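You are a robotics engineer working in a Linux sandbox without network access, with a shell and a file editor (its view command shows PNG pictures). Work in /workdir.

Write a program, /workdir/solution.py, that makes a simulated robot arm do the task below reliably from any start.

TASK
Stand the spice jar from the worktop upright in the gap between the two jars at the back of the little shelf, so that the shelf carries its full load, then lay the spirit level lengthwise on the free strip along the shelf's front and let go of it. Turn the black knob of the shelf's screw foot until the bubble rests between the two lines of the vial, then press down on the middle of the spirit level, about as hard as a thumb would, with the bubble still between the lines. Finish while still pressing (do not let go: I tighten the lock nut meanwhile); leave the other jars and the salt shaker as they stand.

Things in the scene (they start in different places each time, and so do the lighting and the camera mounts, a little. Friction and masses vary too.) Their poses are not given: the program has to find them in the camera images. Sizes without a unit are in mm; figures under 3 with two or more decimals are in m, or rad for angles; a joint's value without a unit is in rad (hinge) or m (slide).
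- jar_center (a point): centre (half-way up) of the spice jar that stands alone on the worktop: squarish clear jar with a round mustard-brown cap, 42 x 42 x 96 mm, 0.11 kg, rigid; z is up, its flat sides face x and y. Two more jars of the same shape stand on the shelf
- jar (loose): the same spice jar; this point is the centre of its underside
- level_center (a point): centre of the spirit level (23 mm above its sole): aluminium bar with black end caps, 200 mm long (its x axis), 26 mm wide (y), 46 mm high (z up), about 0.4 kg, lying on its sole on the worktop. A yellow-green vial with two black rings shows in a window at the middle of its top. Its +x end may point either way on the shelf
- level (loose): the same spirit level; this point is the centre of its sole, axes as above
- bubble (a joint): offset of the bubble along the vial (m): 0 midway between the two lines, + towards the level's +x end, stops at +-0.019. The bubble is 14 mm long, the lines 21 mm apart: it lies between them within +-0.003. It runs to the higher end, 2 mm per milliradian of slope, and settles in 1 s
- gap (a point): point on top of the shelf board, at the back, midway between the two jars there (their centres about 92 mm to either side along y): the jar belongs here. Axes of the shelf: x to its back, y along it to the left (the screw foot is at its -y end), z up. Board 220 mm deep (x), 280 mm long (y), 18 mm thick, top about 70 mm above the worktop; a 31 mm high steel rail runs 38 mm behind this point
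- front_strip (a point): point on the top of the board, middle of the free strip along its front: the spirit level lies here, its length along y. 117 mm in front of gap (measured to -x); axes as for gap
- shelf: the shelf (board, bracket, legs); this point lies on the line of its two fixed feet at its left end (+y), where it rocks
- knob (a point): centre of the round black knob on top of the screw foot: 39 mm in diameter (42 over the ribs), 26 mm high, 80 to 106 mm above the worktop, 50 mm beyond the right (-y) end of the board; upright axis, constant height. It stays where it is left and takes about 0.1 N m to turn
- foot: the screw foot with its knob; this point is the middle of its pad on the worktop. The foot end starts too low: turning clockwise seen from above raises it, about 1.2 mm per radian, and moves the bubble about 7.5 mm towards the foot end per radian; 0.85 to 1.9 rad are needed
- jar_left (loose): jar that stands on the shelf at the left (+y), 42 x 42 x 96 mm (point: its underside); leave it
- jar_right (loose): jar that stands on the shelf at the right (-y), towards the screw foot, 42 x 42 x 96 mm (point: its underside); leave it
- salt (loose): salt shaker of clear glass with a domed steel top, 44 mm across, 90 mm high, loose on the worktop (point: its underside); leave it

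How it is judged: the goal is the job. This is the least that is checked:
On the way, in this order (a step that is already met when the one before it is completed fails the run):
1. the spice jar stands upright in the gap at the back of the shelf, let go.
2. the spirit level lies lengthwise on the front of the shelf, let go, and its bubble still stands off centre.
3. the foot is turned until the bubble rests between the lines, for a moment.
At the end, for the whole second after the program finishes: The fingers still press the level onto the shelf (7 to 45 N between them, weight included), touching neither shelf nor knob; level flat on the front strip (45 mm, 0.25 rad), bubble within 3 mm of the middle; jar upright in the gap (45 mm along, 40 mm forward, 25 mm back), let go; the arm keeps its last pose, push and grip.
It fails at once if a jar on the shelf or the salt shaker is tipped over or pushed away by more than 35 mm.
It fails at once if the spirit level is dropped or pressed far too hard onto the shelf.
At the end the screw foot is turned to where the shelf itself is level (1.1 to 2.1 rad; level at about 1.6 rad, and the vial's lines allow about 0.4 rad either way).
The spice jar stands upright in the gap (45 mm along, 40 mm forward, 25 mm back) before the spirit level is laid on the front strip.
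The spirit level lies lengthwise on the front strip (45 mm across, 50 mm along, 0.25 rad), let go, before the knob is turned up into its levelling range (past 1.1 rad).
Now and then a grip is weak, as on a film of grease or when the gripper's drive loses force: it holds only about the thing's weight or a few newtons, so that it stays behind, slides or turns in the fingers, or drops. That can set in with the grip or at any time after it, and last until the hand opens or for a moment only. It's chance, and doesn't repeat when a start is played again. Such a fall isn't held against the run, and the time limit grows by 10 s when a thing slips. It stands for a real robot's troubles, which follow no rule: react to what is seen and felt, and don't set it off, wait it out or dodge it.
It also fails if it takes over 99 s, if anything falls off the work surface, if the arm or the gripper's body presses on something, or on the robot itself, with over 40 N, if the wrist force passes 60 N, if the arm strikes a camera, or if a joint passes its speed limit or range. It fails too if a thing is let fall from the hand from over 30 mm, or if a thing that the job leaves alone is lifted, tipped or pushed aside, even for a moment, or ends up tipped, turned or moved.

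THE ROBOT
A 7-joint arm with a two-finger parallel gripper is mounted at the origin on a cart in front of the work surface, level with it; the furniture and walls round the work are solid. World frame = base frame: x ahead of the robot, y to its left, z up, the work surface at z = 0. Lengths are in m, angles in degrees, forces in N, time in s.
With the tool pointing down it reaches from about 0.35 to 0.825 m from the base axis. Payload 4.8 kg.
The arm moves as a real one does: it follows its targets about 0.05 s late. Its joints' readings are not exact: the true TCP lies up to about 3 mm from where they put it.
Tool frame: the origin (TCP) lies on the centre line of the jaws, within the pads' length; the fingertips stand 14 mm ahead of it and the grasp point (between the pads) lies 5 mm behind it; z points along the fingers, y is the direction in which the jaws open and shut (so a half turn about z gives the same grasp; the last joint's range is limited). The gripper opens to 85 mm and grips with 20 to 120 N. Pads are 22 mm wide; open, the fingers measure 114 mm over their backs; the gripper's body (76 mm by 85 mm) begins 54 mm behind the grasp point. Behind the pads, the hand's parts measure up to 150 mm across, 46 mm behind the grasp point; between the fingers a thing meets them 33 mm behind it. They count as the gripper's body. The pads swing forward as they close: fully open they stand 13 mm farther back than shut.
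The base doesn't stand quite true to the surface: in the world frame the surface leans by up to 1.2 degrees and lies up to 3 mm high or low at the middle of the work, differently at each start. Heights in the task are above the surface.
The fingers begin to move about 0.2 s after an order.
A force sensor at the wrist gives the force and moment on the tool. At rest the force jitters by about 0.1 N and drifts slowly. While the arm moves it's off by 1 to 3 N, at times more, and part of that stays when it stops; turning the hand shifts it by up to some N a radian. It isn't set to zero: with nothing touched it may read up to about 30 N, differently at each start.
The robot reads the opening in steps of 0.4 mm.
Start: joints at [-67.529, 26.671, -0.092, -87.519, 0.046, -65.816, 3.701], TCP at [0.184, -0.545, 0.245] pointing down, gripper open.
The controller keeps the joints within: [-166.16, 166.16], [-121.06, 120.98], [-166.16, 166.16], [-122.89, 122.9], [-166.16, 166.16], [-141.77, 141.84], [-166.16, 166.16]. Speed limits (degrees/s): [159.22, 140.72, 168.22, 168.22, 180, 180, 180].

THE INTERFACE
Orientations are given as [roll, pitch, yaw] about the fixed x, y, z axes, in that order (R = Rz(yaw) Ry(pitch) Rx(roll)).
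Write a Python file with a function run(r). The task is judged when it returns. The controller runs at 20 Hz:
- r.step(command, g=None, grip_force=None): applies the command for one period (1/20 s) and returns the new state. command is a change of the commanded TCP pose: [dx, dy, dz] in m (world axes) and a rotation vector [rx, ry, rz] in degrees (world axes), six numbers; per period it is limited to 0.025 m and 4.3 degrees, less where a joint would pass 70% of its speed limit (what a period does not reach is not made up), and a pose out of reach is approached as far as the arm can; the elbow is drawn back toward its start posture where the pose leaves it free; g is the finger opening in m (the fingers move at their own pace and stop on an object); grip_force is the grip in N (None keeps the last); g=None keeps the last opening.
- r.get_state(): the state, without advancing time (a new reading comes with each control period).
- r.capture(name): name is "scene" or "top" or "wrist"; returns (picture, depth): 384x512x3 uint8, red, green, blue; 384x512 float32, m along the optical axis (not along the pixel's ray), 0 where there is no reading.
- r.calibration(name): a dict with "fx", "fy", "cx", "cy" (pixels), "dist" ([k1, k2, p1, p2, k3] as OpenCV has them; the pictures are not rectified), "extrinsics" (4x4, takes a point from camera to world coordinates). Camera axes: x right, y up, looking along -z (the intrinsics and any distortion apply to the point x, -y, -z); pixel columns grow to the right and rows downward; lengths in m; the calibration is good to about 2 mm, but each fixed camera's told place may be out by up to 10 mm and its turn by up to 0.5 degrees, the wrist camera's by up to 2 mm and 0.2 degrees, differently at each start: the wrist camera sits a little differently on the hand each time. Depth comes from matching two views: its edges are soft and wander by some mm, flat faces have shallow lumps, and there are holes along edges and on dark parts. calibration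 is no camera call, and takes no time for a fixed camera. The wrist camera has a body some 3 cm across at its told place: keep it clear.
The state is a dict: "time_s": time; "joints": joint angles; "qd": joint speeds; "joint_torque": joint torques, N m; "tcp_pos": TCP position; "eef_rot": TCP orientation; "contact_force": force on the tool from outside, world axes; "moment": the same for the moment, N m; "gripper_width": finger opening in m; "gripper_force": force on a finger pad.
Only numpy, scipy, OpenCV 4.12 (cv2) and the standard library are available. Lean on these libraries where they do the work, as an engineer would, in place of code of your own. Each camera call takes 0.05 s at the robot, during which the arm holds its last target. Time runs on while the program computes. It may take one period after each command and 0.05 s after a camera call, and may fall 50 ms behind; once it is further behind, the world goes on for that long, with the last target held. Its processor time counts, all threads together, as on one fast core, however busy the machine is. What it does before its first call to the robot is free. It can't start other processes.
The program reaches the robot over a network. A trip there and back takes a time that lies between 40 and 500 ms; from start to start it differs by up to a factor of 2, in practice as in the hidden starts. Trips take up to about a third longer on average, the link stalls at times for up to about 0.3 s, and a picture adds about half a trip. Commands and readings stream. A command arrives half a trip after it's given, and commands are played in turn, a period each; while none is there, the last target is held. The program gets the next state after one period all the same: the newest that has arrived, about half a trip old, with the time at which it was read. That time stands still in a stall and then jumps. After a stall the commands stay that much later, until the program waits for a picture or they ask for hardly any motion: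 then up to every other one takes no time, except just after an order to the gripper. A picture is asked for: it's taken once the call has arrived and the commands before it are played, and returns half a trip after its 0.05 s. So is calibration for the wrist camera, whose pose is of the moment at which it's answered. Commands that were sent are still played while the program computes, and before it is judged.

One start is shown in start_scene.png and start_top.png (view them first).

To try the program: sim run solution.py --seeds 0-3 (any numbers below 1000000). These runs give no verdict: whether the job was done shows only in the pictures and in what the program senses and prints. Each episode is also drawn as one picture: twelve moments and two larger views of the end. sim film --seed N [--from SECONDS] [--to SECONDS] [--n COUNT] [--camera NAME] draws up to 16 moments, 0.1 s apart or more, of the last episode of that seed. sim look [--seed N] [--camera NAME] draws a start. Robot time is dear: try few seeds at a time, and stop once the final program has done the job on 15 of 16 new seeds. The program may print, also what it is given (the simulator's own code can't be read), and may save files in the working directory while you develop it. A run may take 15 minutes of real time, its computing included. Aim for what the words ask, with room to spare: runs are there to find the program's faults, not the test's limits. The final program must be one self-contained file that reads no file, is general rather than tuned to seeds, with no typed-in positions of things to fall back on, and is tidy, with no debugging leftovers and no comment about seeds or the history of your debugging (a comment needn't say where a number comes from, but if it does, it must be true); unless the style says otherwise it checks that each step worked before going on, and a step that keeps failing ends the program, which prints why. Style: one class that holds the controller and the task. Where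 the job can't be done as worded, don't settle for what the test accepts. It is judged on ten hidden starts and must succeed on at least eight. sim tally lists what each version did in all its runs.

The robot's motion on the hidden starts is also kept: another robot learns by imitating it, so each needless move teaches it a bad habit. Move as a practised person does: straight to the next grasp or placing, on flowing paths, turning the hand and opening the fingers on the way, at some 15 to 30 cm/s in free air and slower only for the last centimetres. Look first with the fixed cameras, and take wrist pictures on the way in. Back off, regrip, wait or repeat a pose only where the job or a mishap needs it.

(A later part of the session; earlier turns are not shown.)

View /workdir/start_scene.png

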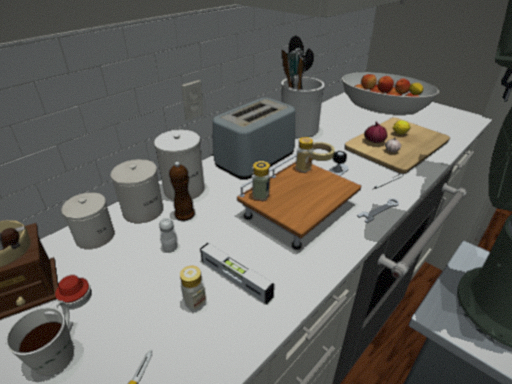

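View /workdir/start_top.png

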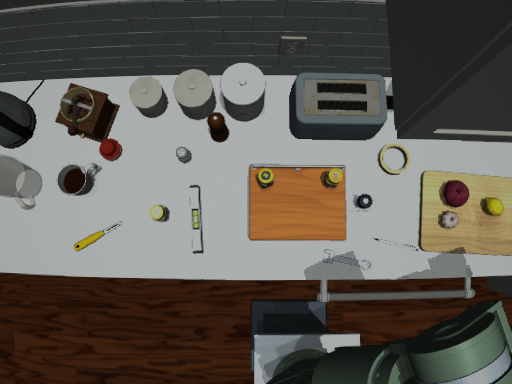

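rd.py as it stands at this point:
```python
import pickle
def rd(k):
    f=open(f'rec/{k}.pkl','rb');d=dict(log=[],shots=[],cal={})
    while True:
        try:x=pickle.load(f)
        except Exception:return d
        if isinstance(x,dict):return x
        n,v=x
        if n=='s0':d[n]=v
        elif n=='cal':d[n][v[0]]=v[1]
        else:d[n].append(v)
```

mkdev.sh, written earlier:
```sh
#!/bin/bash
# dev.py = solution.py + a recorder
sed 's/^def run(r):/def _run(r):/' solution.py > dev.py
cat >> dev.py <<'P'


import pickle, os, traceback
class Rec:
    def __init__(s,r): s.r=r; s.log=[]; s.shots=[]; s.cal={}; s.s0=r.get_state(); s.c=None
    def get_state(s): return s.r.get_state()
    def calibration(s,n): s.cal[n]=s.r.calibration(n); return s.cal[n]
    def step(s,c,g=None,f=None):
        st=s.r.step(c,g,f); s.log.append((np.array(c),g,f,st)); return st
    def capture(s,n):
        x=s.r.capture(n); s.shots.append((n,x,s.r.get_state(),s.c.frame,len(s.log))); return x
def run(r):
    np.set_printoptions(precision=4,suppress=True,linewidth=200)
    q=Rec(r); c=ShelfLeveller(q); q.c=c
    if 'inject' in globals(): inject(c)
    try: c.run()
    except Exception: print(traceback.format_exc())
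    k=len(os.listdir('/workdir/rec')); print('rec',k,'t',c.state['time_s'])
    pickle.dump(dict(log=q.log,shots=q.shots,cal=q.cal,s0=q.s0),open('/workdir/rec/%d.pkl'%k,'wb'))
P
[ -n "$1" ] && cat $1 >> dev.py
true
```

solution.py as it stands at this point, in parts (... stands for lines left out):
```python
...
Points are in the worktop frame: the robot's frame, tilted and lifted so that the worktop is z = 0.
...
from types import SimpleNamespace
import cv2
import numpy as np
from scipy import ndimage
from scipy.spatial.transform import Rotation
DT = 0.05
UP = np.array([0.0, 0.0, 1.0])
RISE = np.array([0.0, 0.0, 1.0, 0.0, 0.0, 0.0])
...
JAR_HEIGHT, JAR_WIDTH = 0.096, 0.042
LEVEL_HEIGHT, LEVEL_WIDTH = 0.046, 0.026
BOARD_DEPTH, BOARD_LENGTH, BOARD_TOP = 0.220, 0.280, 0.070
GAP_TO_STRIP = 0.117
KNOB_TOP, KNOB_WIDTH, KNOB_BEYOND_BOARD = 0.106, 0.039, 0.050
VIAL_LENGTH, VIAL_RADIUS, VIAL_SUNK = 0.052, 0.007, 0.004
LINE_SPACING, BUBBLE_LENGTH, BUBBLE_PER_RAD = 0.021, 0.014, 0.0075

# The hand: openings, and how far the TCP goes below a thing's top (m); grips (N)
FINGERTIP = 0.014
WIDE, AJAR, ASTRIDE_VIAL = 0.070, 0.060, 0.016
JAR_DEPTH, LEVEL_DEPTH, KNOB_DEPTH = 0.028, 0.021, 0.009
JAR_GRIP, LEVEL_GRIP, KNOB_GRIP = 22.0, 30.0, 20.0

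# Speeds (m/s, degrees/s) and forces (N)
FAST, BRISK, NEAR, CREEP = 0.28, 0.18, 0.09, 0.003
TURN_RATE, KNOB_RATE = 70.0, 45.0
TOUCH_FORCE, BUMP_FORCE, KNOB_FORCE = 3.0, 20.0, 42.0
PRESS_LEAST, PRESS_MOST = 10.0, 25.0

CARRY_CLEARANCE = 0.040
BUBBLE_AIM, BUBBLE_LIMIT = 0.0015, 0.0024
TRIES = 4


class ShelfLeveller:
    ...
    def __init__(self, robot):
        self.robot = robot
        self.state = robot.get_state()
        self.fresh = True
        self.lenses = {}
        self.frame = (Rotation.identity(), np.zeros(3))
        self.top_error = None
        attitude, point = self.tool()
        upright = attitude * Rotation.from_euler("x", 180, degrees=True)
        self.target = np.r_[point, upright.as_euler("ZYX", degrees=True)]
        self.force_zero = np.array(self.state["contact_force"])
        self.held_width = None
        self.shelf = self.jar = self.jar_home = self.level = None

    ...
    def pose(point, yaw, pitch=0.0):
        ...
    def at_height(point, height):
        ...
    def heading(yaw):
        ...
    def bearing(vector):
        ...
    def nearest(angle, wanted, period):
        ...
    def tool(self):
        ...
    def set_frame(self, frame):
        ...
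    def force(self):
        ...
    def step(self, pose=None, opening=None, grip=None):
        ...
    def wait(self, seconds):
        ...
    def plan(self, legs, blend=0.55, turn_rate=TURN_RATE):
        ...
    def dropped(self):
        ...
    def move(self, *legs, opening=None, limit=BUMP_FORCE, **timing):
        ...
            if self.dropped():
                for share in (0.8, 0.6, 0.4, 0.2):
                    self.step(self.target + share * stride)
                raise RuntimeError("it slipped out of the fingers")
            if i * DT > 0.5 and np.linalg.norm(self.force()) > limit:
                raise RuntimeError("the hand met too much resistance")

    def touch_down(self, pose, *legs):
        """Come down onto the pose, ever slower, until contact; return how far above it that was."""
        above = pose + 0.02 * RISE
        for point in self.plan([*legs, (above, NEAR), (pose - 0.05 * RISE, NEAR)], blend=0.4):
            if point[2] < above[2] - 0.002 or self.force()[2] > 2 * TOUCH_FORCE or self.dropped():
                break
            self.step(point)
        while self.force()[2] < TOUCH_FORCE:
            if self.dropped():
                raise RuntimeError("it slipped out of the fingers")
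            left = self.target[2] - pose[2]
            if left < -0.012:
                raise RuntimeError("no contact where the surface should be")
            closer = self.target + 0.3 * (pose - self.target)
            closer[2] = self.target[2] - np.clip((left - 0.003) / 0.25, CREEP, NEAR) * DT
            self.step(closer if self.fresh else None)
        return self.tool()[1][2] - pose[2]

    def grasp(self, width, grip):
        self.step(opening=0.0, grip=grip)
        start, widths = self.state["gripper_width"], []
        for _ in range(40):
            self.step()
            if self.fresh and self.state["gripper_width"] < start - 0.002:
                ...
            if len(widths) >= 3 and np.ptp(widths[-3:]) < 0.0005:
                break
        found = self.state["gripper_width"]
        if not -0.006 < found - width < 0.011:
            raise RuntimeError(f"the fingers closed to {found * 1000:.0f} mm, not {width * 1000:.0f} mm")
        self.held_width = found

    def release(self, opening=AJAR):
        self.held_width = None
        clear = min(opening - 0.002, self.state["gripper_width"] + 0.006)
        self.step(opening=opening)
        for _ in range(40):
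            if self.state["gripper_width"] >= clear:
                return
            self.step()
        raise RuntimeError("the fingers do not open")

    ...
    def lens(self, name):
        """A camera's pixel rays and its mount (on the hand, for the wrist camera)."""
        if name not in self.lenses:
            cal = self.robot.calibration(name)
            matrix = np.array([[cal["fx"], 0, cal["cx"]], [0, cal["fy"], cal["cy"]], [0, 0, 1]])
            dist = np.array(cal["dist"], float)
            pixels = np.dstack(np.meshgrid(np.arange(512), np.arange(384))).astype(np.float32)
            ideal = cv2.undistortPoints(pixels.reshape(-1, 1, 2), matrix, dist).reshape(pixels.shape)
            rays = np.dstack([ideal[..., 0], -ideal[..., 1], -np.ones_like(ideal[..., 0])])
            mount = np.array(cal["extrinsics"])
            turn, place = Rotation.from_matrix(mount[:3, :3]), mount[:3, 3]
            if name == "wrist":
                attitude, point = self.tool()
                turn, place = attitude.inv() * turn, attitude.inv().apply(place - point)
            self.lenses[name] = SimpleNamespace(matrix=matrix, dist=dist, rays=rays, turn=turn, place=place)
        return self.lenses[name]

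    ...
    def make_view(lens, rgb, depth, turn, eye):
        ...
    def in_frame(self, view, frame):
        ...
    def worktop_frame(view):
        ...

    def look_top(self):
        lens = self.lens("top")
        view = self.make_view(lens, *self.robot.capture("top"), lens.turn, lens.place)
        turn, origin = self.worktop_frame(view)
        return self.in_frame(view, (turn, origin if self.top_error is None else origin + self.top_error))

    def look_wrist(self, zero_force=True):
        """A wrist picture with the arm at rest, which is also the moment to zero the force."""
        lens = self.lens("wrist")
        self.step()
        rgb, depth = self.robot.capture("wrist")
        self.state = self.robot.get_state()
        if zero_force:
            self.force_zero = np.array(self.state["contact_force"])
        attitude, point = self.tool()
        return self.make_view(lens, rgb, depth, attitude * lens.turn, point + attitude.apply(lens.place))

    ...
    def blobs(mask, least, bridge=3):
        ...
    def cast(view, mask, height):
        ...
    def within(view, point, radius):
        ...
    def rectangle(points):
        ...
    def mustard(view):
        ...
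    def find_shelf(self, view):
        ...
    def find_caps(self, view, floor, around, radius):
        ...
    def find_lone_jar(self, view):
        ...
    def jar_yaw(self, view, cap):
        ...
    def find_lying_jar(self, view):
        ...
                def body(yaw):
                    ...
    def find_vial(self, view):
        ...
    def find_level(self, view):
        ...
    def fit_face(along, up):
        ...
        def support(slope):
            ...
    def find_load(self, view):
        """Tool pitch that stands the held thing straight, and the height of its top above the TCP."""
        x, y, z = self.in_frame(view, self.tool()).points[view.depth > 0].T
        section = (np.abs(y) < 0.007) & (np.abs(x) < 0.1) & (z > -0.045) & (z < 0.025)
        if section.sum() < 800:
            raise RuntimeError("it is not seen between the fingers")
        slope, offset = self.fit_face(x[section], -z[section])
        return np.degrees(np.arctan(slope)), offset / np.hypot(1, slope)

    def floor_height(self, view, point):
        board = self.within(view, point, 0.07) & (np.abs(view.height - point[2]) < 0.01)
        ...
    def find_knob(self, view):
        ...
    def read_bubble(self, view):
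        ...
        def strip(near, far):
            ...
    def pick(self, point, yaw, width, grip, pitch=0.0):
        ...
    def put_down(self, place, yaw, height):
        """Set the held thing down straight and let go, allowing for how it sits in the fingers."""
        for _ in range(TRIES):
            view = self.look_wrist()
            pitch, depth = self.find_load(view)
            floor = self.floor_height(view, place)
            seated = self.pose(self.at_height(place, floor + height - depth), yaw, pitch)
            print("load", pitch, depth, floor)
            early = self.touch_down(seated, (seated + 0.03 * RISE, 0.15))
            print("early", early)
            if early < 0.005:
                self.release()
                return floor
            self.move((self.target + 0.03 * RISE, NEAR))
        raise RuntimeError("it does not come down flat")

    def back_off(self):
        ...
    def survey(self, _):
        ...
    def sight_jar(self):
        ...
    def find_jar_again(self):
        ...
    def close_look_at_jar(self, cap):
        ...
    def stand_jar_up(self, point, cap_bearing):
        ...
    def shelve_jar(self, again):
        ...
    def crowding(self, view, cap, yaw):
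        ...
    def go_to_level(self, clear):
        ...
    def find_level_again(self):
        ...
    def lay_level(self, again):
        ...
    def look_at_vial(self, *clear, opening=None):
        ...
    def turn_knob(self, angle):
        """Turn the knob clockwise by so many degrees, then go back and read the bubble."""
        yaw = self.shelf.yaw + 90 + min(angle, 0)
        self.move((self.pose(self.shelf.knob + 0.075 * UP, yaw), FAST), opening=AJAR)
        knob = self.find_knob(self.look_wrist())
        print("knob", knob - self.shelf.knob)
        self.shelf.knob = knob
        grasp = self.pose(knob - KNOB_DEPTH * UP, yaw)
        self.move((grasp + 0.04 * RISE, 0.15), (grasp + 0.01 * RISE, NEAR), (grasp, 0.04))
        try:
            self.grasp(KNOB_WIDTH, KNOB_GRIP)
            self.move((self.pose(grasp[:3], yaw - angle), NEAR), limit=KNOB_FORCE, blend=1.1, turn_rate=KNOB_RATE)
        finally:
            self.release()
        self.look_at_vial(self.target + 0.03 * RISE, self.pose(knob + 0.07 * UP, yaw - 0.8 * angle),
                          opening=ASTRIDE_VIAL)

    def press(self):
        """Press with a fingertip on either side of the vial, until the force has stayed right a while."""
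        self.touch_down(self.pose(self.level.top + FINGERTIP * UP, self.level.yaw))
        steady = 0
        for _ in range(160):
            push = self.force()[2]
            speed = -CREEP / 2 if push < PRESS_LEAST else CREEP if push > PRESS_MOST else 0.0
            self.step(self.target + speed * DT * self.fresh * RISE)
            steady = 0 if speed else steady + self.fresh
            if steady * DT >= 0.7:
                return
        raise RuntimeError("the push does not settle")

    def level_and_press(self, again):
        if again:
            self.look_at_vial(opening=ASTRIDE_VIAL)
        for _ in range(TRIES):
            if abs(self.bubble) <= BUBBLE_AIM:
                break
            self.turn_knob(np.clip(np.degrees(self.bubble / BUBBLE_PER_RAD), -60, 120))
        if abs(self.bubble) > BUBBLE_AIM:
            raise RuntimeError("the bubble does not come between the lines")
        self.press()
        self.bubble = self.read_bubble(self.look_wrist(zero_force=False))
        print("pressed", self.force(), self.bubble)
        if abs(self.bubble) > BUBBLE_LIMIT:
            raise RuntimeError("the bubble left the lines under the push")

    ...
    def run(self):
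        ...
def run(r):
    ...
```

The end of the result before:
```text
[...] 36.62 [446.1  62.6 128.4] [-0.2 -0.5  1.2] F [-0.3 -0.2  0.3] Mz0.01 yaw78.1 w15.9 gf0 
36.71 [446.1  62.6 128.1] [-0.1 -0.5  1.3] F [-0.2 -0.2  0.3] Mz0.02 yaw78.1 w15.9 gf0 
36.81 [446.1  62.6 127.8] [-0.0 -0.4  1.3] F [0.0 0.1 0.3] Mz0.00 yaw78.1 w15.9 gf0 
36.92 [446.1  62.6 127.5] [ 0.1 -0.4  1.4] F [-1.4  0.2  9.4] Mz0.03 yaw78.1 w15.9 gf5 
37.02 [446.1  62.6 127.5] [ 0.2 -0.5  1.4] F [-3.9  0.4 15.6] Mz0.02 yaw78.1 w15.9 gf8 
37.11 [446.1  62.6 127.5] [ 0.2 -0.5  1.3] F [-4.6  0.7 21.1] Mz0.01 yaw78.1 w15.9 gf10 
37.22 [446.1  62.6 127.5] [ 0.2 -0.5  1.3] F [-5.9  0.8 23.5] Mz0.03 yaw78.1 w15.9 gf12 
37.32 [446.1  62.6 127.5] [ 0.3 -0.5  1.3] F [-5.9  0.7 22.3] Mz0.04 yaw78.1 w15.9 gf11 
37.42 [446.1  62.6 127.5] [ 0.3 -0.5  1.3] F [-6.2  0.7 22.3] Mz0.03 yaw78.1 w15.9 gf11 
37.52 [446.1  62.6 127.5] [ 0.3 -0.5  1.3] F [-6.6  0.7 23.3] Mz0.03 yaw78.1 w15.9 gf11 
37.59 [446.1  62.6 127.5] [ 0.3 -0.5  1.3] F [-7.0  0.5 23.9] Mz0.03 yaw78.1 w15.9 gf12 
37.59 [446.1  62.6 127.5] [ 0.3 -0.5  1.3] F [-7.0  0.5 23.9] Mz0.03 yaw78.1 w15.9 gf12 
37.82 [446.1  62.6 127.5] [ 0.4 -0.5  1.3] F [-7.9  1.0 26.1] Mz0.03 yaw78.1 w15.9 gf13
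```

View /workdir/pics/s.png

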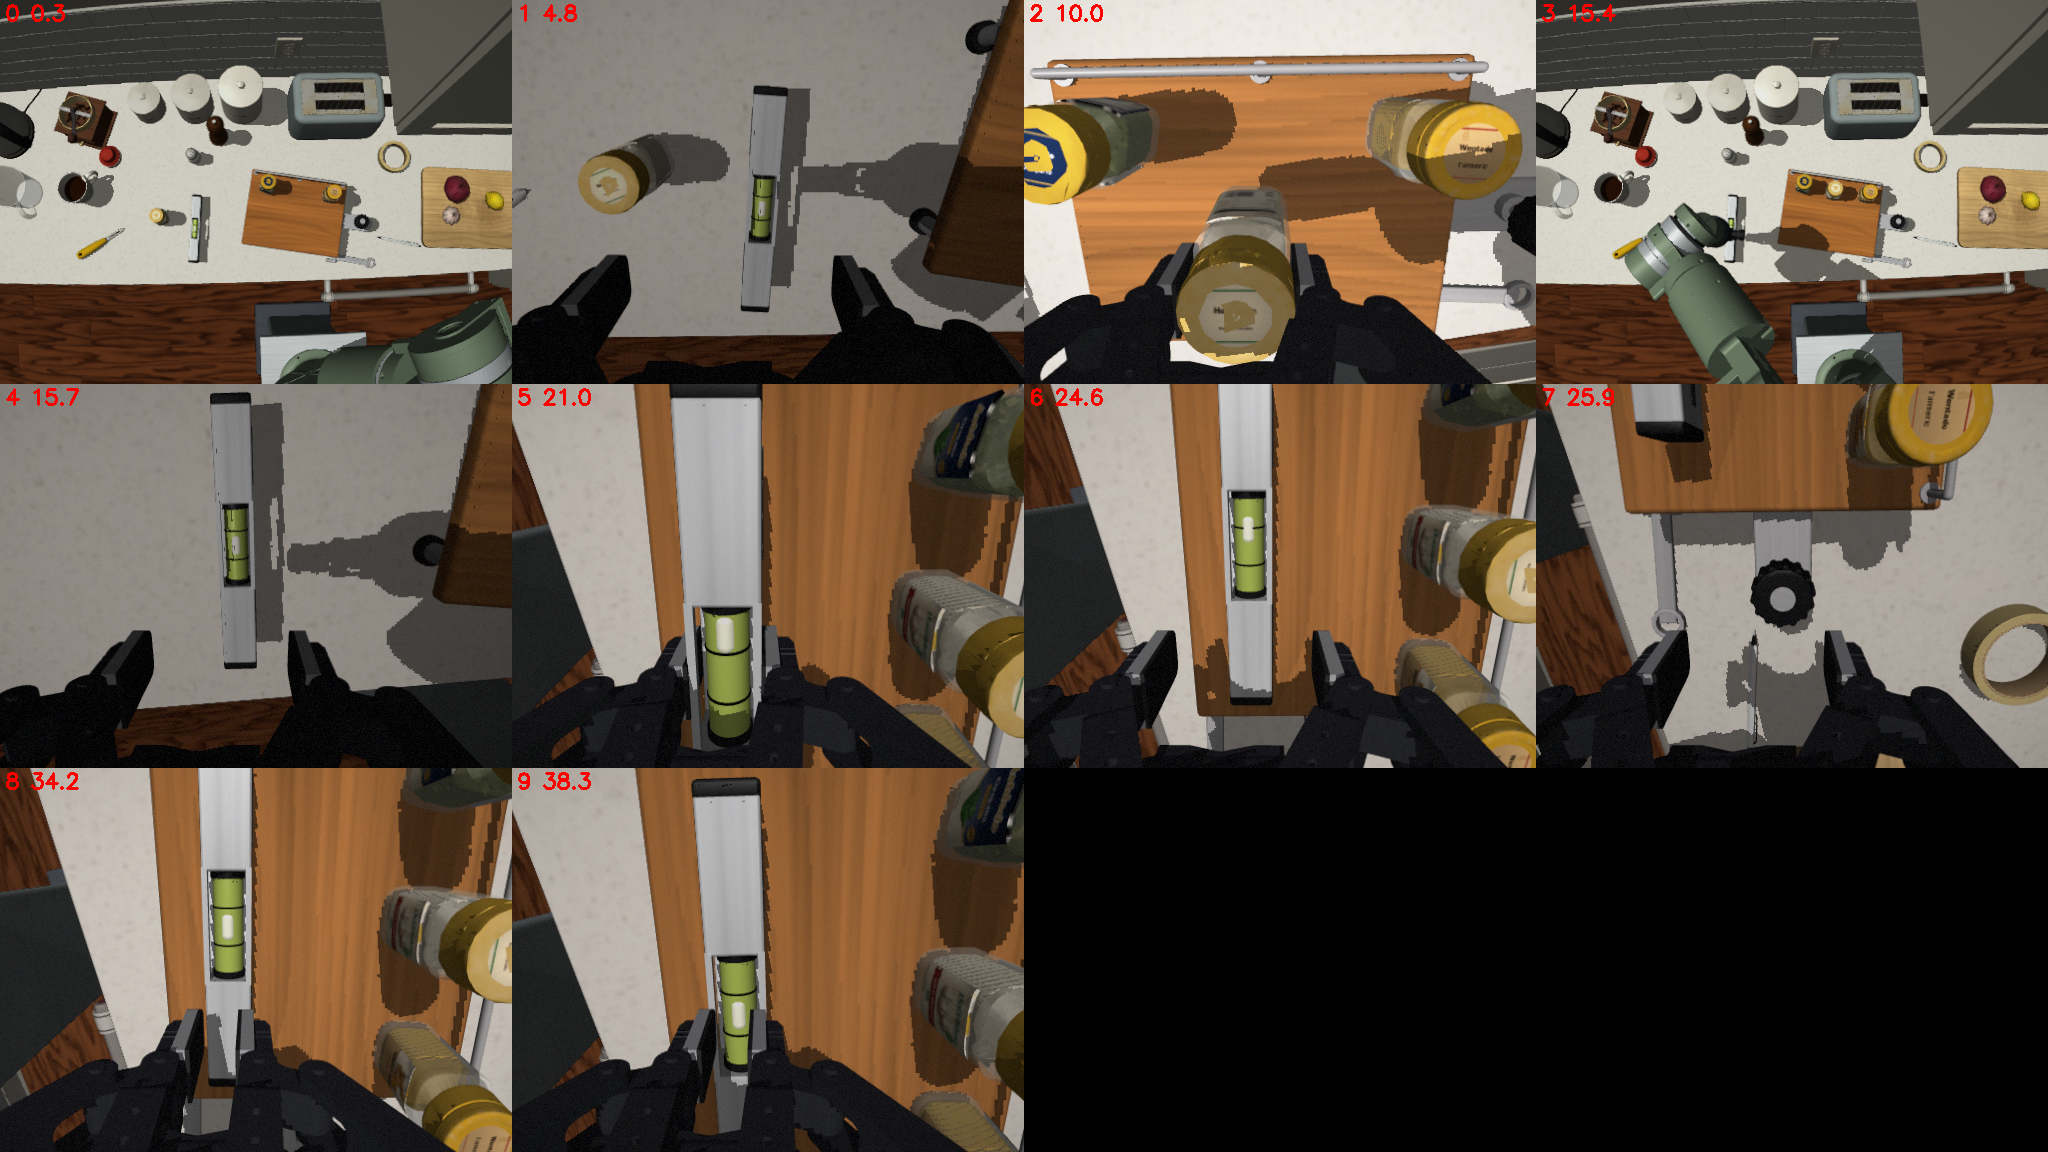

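```bash
cd /workdir; cat > tj.py <<'E'
from rd import rd
import sys,numpy as np
np.set_printoptions(precision=2,suppress=True,linewidth=220,floatmode='fixed')
d=rd(sys.argv[1]);a,b=map(float,sys.argv[2:4])
S=[s for c,g,f,s in d['log']][::int(sys.argv[4])]+[x[2] for x in d['shots']]
for s in sorted(S,key=lambda s:s['time_s']):
    if a<s['time_s']<b:print('%.2f'%s['time_s'],s['joints'],s['joint_torque'].round(0)[:6],s['contact_force'][2].round(1))
print(d['shots'][-1][3][0].as_rotvec(degrees=True),d['shots'][-1][3][1]*1e3)
E
python3 tj.py 2 35.5 40 2; python3 tj.py 2 27.5 31 4
```

```text
35.52 [  13.08   22.14   -1.33 -114.16    1.98  -43.21  -67.58] [ 21.00 -22.00 -19.00  14.00   7.00   6.00] -15.6
35.62 [  13.28   22.24   -1.55 -114.16    2.10  -43.15  -67.72] [ 21.00 -24.00 -19.00  15.00   7.00   6.00] -16.1
35.72 [  13.45   22.38   -1.76 -114.16    2.23  -43.12  -67.85] [ 21.00 -29.00 -19.00  18.00   7.00   6.00] -16.0
35.81 [  13.61   22.51   -1.95 -114.16    2.34  -43.09  -67.96] [ 21.00 -31.00 -19.00  22.00   7.00   6.00] -15.3
35.92 [  13.78   22.62   -2.16 -114.16    2.46  -43.06  -68.09] [ 21.00 -31.00 -19.00  27.00   7.00   6.00] -15.8
36.02 [  13.94   22.70   -2.35 -114.16    2.57  -43.03  -68.19] [ 21.00 -30.00 -19.00  34.00   7.00   6.00] -15.5
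36.12 [  14.08   22.77   -2.53 -114.16    2.69  -43.00  -68.30] [ 21.00 -28.00 -19.00  41.00   7.00   6.00] -15.8
36.22 [  14.23   22.85   -2.71 -114.15    2.79  -42.97  -68.40] [ 21.00 -28.00 -19.00  47.00   7.00   6.00] -15.9
36.32 [  14.36   22.93   -2.88 -114.01    2.89  -42.94  -68.49] [ 21.00 -29.00 -19.00  43.00   7.00   6.00] -15.3
36.41 [  14.48   23.00   -3.03 -113.89    2.99  -42.91  -68.58] [ 21.00 -29.00 -19.00  41.00   7.00   6.00] -16.1
36.52 [  14.62   23.09   -3.20 -113.83    3.09  -42.88  -68.68] [ 21.00 -30.00 -19.00  42.00   7.00   6.00] -15.8
36.62 [  14.74   23.16   -3.35 -113.79    3.19  -42.85  -68.76] [ 21.00 -30.00 -19.00  43.00   7.00   6.00] -15.7
36.71 [  14.85   23.23   -3.48 -113.75    3.27  -42.82  -68.84] [ 21.00 -30.00 -19.00  43.00   7.00   6.00] -15.6
36.81 [  14.96   23.30   -3.62 -113.71    3.36  -42.79  -68.92] [ 21.00 -29.00 -19.00  42.00   7.00   6.00] -15.6
36.92 [  15.07   23.37   -3.76 -113.67    3.45  -42.76  -69.01] [ 21.00 -29.00 -19.00  42.00   7.00   6.00] -6.5
37.02 [  15.18   23.42   -3.90 -113.61    3.53  -42.76  -69.08] [ 21.00 -25.00 -18.00  40.00   7.00   7.00] -0.3
37.11 [  15.27   23.46   -4.02 -113.58    3.60  -42.76  -69.15] [ 20.00 -22.00 -18.00  40.00   7.00   8.00] 5.2
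37.22 [  15.38   23.50   -4.15 -113.53    3.68  -42.77  -69.23] [ 20.00 -22.00 -18.00  40.00   7.00   8.00] 7.5
37.32 [  15.47   23.53   -4.27 -113.50    3.76  -42.77  -69.29] [ 20.00 -22.00 -18.00  40.00   7.00   7.00] 6.4
37.42 [  15.56   23.56   -4.39 -113.47    3.83  -42.77  -69.36] [ 20.00 -21.00 -18.00  40.00   7.00   7.00] 6.4
37.52 [  15.65   23.59   -4.50 -113.43    3.90  -42.77  -69.42] [ 20.00 -22.00 -18.00  40.00   7.00   7.00] 7.4
37.59 [  15.71   23.62   -4.58 -113.41    3.95  -42.77  -69.46] [ 20.00 -22.00 -18.00  41.00   7.00   7.00] 8.0
37.59 [  15.71   23.62   -4.58 -113.41    3.95  -42.77  -69.46] [ 20.00 -22.00 -18.00  41.00   7.00   7.00] 8.0
37.82 [  15.88   23.68   -4.79 -113.34    4.07  -42.77  -69.57] [ 17.00 -24.00 -15.00  40.00   7.00   6.00] 10.1
38.27 [  16.10   23.76   -5.07 -113.25    4.24  -42.77  -69.72] [ 18.00 -24.00 -16.00  40.00   7.00   6.00] 13.4
[ 0.82 -0.11  0.00] [ 0.01  0.04 -3.67]
27.62 [  -8.77   31.63   -5.12 -107.02    5.42  -41.69  -96.99] [-22.00 -61.00   7.00  -3.00   5.00   6.00] -15.6
27.83 [  -8.79   31.62   -5.09 -107.01    5.42  -41.55  -96.99] [-24.00 -67.00   6.00  -5.00   4.00   2.00] 11.0
28.03 [  -8.79   31.62   -5.09 -107.01    5.41  -41.55  -96.99] [-26.00 -68.00   9.00  -6.00   3.00   2.00] 10.0
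28.23 [  -8.79   31.62   -5.08 -107.01    5.41  -41.55  -96.99] [-24.00 -67.00   9.00  -6.00   3.00   2.00] 10.1
28.36 [  -8.80   31.62   -5.09 -107.01    5.41  -41.55  -96.72] [-13.00 -61.00  -0.00  -3.00   5.00   2.00] 10.5
28.62 [  -8.75   31.62   -5.26 -107.00    5.73  -41.53  -94.63] [ 30.00 -27.00 -29.00  14.00   7.00   0.00] 0.3
28.82 [  -7.96   31.84   -6.36 -106.82    6.71  -41.42  -90.17] [ 23.00 -19.00 -31.00  26.00   7.00  -6.00] -8.8
29.03 [  -6.65   32.42   -8.13 -106.28    8.19  -41.51  -83.26] [ 19.00 -22.00 -28.00  29.00   7.00  -9.00] 14.9
29.23 [  -5.34   33.04   -9.93 -105.66    9.71  -41.80  -75.64] [ 17.00 -25.00 -28.00  29.00   6.00  -8.00] 18.6
29.43 [  -4.13   33.63  -11.61 -105.08   11.18  -42.10  -67.85] [ 16.00 -24.00 -28.00  29.00   6.00  -7.00] 18.8
29.63 [  -3.02   34.22  -13.17 -104.56   12.57  -42.39  -59.98] [ 16.00 -26.00 -29.00  30.00   6.00  -7.00] 18.3
29.83 [  -2.00   34.79  -14.62 -104.09   13.88  -42.67  -52.04] [ 15.00 -28.00 -30.00  32.00   5.00  -6.00] 14.2
30.03 [  -1.08   35.31  -15.93 -103.63   15.09  -42.97  -44.22] [ 12.00 -29.00 -29.00  31.00   4.00  -5.00] 18.8
30.23 [  -0.43   35.71  -16.86 -103.32   15.94  -43.18  -37.45] [  8.00 -35.00 -28.00  30.00   4.00  -5.00] 20.3
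30.43 [  -0.23   35.82  -17.12 -103.23   16.18  -43.25  -33.01] [  5.00 -38.00 -25.00  29.00   3.00  -4.00] 21.9
30.63 [  -0.25   35.82  -17.05 -103.24   16.17  -43.25  -30.60] [-36.00 -77.00   9.00  15.00 -10.00  -1.00] 12.4
30.83 [  -0.75   35.78  -16.29 -103.24   15.44  -43.25  -29.90] [ -24.00 -111.00    4.00   -5.00   -9.00    3.00] -15.6
[ 0.82 -0.11  0.00] [ 0.01  0.04 -3.67]
```

```bash
cd /workdir; python3 - <<'E'
s=open('solution.py').read()
def rep(a,b):
    global s
    assert s.count(a)==1,a
    s=s.replace(a,b)
def repf(name,nxt,b):
    global s
    i=s.index('    def '+name+'(');j=s.index(nxt,i+10);s=s[:i]+b+s[j:]
rep("JAR_GRIP, LEVEL_GRIP, KNOB_GRIP = 22.0, 30.0, 20.0","JAR_GRIP, LEVEL_GRIP, KNOB_GRIP, KNOB_PINCH = 20.0, 26.0, 20.0, 7.0")
rep("0.28, 0.18, 0.09, 0.003","0.28, 0.18, 0.06, 0.002")
rep("TOUCH_FORCE, BUMP_FORCE, KNOB_FORCE = 3.0","TOUCH_FORCE, BUMP_FORCE, KNOB_FORCE = 2.5")
rep("PRESS_LEAST, PRESS_MOST = 10.0, 25.0","PRESS_LEAST, PRESS_MOST = 9.0, 27.0")
repf('touch_down','    def grasp','''    def touch_down(self, pose, *legs):
        """Come down onto the pose until contact is felt; return how far above the pose that was.

        The arm is stiff and the force is read late, so the last millimetres are a creep that
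        halts while no new reading comes.
        """
        brink = pose + 0.003 * RISE
        for point in self.plan([*legs, (brink, NEAR), (pose - 0.012 * RISE, CREEP)], blend=0.7):
            creeping = point[2] < brink[2] + 0.002
            self.step(point)
            while creeping and not self.fresh:
                self.step()
            if self.dropped():
                raise RuntimeError("it slipped out of the fingers")
            if self.force()[2] > (TOUCH_FORCE if creeping else 2 * TOUCH_FORCE):
                return self.tool()[1][2] - pose[2]
        raise RuntimeError("no contact where the surface should be")

''')
rep('''    def release(self''','''    def pinch_knob(self):
        """Hold the knob lightly, so that the pads give way where the arm strays from its fixed axis."""
        opening = KNOB_WIDTH - 0.0004
        self.step(opening=opening, grip=KNOB_GRIP)
        self.wait(0.6)
        for _ in range(TRIES):
            print("pinch", opening, self.state["gripper_width"], self.state["gripper_force"], self.force())
            if self.state["gripper_force"] >= KNOB_PINCH:
                break
            opening -= 0.0003
            self.step(opening=opening)
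            self.wait(0.4)
        if abs(self.state["gripper_width"] - KNOB_WIDTH) > 0.003 or self.state["gripper_force"] < 1:
            raise RuntimeError("the fingers do not hold the knob")

    def release(self''')
rep("self.grasp(KNOB_WIDTH, KNOB_GRIP)","self.pinch_knob()")
rep("(grasp + 0.01 * RISE, NEAR), (grasp, 0.04))","(grasp + 0.01 * RISE, 0.1), (grasp, 0.04),\n                  opening=0.052)")
rep('''        slope, offset = self.fit_face(x[section], -z[section])
''','''        slope, offset = self.fit_face(x[section], -z[section])
        for x0 in (0.012, 0.035):
            face = (x > x0) & (x < 0.1) & (np.abs(y) < 0.021) & (np.abs(z + offset + slope * x) < 0.0015)
            if face.sum() > 50: print("lateral", x0, np.percentile(y[face], [2, 98]))
''')
repf('press','    def level_and_press','''    def press(self):
        """Press with a fingertip on either side of the vial; return a picture taken under the push.

        The push is watched between pictures, without commands: each command lets the elbow drift,
        and that changes the force.
        """
        self.touch_down(self.pose(self.level.top + FINGERTIP * UP, self.level.yaw))
        steady = 0
        for _ in range(3 * TRIES):
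            view = self.look_wrist(in_contact=True)
            push = self.force()[2]
            print("push", self.force())
            steady = steady + 1 if PRESS_LEAST <= push <= PRESS_MOST else 0
            if steady == 3:
                return view
            for _ in range(100):
                if push < PRESS_LEAST and self.force()[2] < PRESS_LEAST:
                    self.step(self.target - 0.7 * CREEP * DT * self.fresh * RISE)
                elif push > PRESS_MOST and self.force()[2] > PRESS_MOST:
                    self.step(self.target + 2 * CREEP * DT * self.fresh * RISE)
        raise RuntimeError("the push does not settle")

''')
rep('''        self.press()
        self.bubble = self.read_bubble(self.look_wrist(zero_force=False))
''','''        self.bubble = self.read_bubble(self.press())
''')
repf('look_wrist','        attitude, point','''    def look_wrist(self, in_contact=False):
        """A wrist picture with the arm at rest; out of contact, also the moment to zero the force."""
        lens = self.lens("wrist")
        if not in_contact:
            self.step()
        rgb, depth = self.robot.capture("wrist")
        self.state = self.robot.get_state()
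        if not in_contact:
            self.force_zero = np.array(self.state["contact_force"])
''')
open('solution.py','w').write(s)
E
./mkdev.sh; sim run dev.py --seeds 0-1
```

```text
seed 0: ran (44.73 s)
  peaks (forces smoothed over 0.04 s; joint_speed as a share of its limit): {'wrist_N': 29.45, 'joint_speed': 0.53}
  printed:
    rec 4
    lateral 0.012 [-0.0138  0.0136]
    load -1.1755791851066484 0.026564220596345632 0.07019544392824173
    early 0.0010433160972879718
    level namespace(top=array([0.4544, 0.3374, 0.0454]), yaw=3.17475271317477, pitch=-0.00945500132276962)
    18.2 s, laying the level: it slipped out of the fingers
    level namespace(top=array([0.4542, 0.336 , 0.0459]), yaw=3.855743300127629, pitch=-0.010311286808253915)
    lateral 0.012 [-0.0121  0.0113]
    lateral 0.035 [-0.012   0.0113]
    load -0.0046134917323199945 0.019948750686462884 0.069944828748703
    early -3.7636965654647137e-05
    bubble 31.5417 0.008249999999999999 namespace(top=array([0.4632, 0.0624, 0.1145]), yaw=78.1521571321182, pitch=0.2766978909846415)
    knob [0.0106 0.0004 0.0012]
    pinch 0.0386 0.03885 6.107619032263756 [ 2.7885 -1.6352 10.4112]
    pinch 0.0383 0.03848 11.595481485128403 [-2.5656 -2.3134 16.9683]
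    bubble 40.05 -0.0005000000000000002 namespace(top=array([0.462 , 0.062 , 0.1151]), yaw=76.60902569540822, pitch=0.5885977169619352)
    push [-1.8199  0.4714  9.1853]
    push [-2.0614 -0.1398  9.4531]
    push [-1.9158 -0.2873  9.4865]
    pressed [-1.9158 -0.2873  9.4865] -0.0008750000000000001
    Done: pressing with 9 N, bubble -0.9 mm off centre.
seed 1: ran (44.71 s)
  peaks (forces smoothed over 0.04 s; joint_speed as a share of its limit): {'wrist_N': 37.55, 'joint_speed': 0.48}
  printed:
    rec 3
    lateral 0.012 [-0.0168  0.0126]
    load -0.8063038675395668 0.027577582076165126 0.06943987309932709
    early 0.0008047901723105544
    level namespace(top=array([0.4621, 0.3339, 0.0456]), yaw=11.012115858897085, pitch=-0.03844184078717165)
    lateral 0.012 [-0.0141  0.0093]
    lateral 0.035 [-0.0139  0.0092]
    load 0.07001572527938026 0.019955782760326002 0.06713706254959106
    early 0.0016084368773812419
    bubble 23.5833 0.012 namespace(top=array([0.4483, 0.101 , 0.1132]), yaw=92.48457127987629, pitch=0.02404774225940384)
    knob [ 0.0025 -0.0071  0.0012]
    pinch 0.0386 0.03885 7.279939949512482 [14.0627 -2.6131  8.069 ]
    bubble 32.8167 0.0008749999999999999 namespace(top=array([0.4461, 0.1002, 0.1136]), yaw=90.6824930212312, pitch=0.475778899285666)
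    push [-4.164   0.5439 20.5543]
    push [-4.3582  0.1719 20.6458]
    push [-4.2478  0.1328 20.6508]
    35.5 s, levelling the shelf: the bubble cannot be read
    bubble 38.125 0.001 namespace(top=array([0.4476, 0.1026, 0.1171]), yaw=90.17730334086758, pitch=0.11761283172730674)
    push [-2.1899  0.7946 12.9811]
    push [-2.0964  0.5886 13.024 ]
    push [-2.1123  0.6538 12.9863]
    pressed [-2.1123  0.6538 12.9863] 0.0007500000000000001
    Done: pressing with 13 N, bubble +0.8 mm off centre.
seed 0 drawn, picture: /workdir/pics/film_18_0.png
seed 1 drawn, picture: /workdir/pics/film_18_1.png
2 run
```

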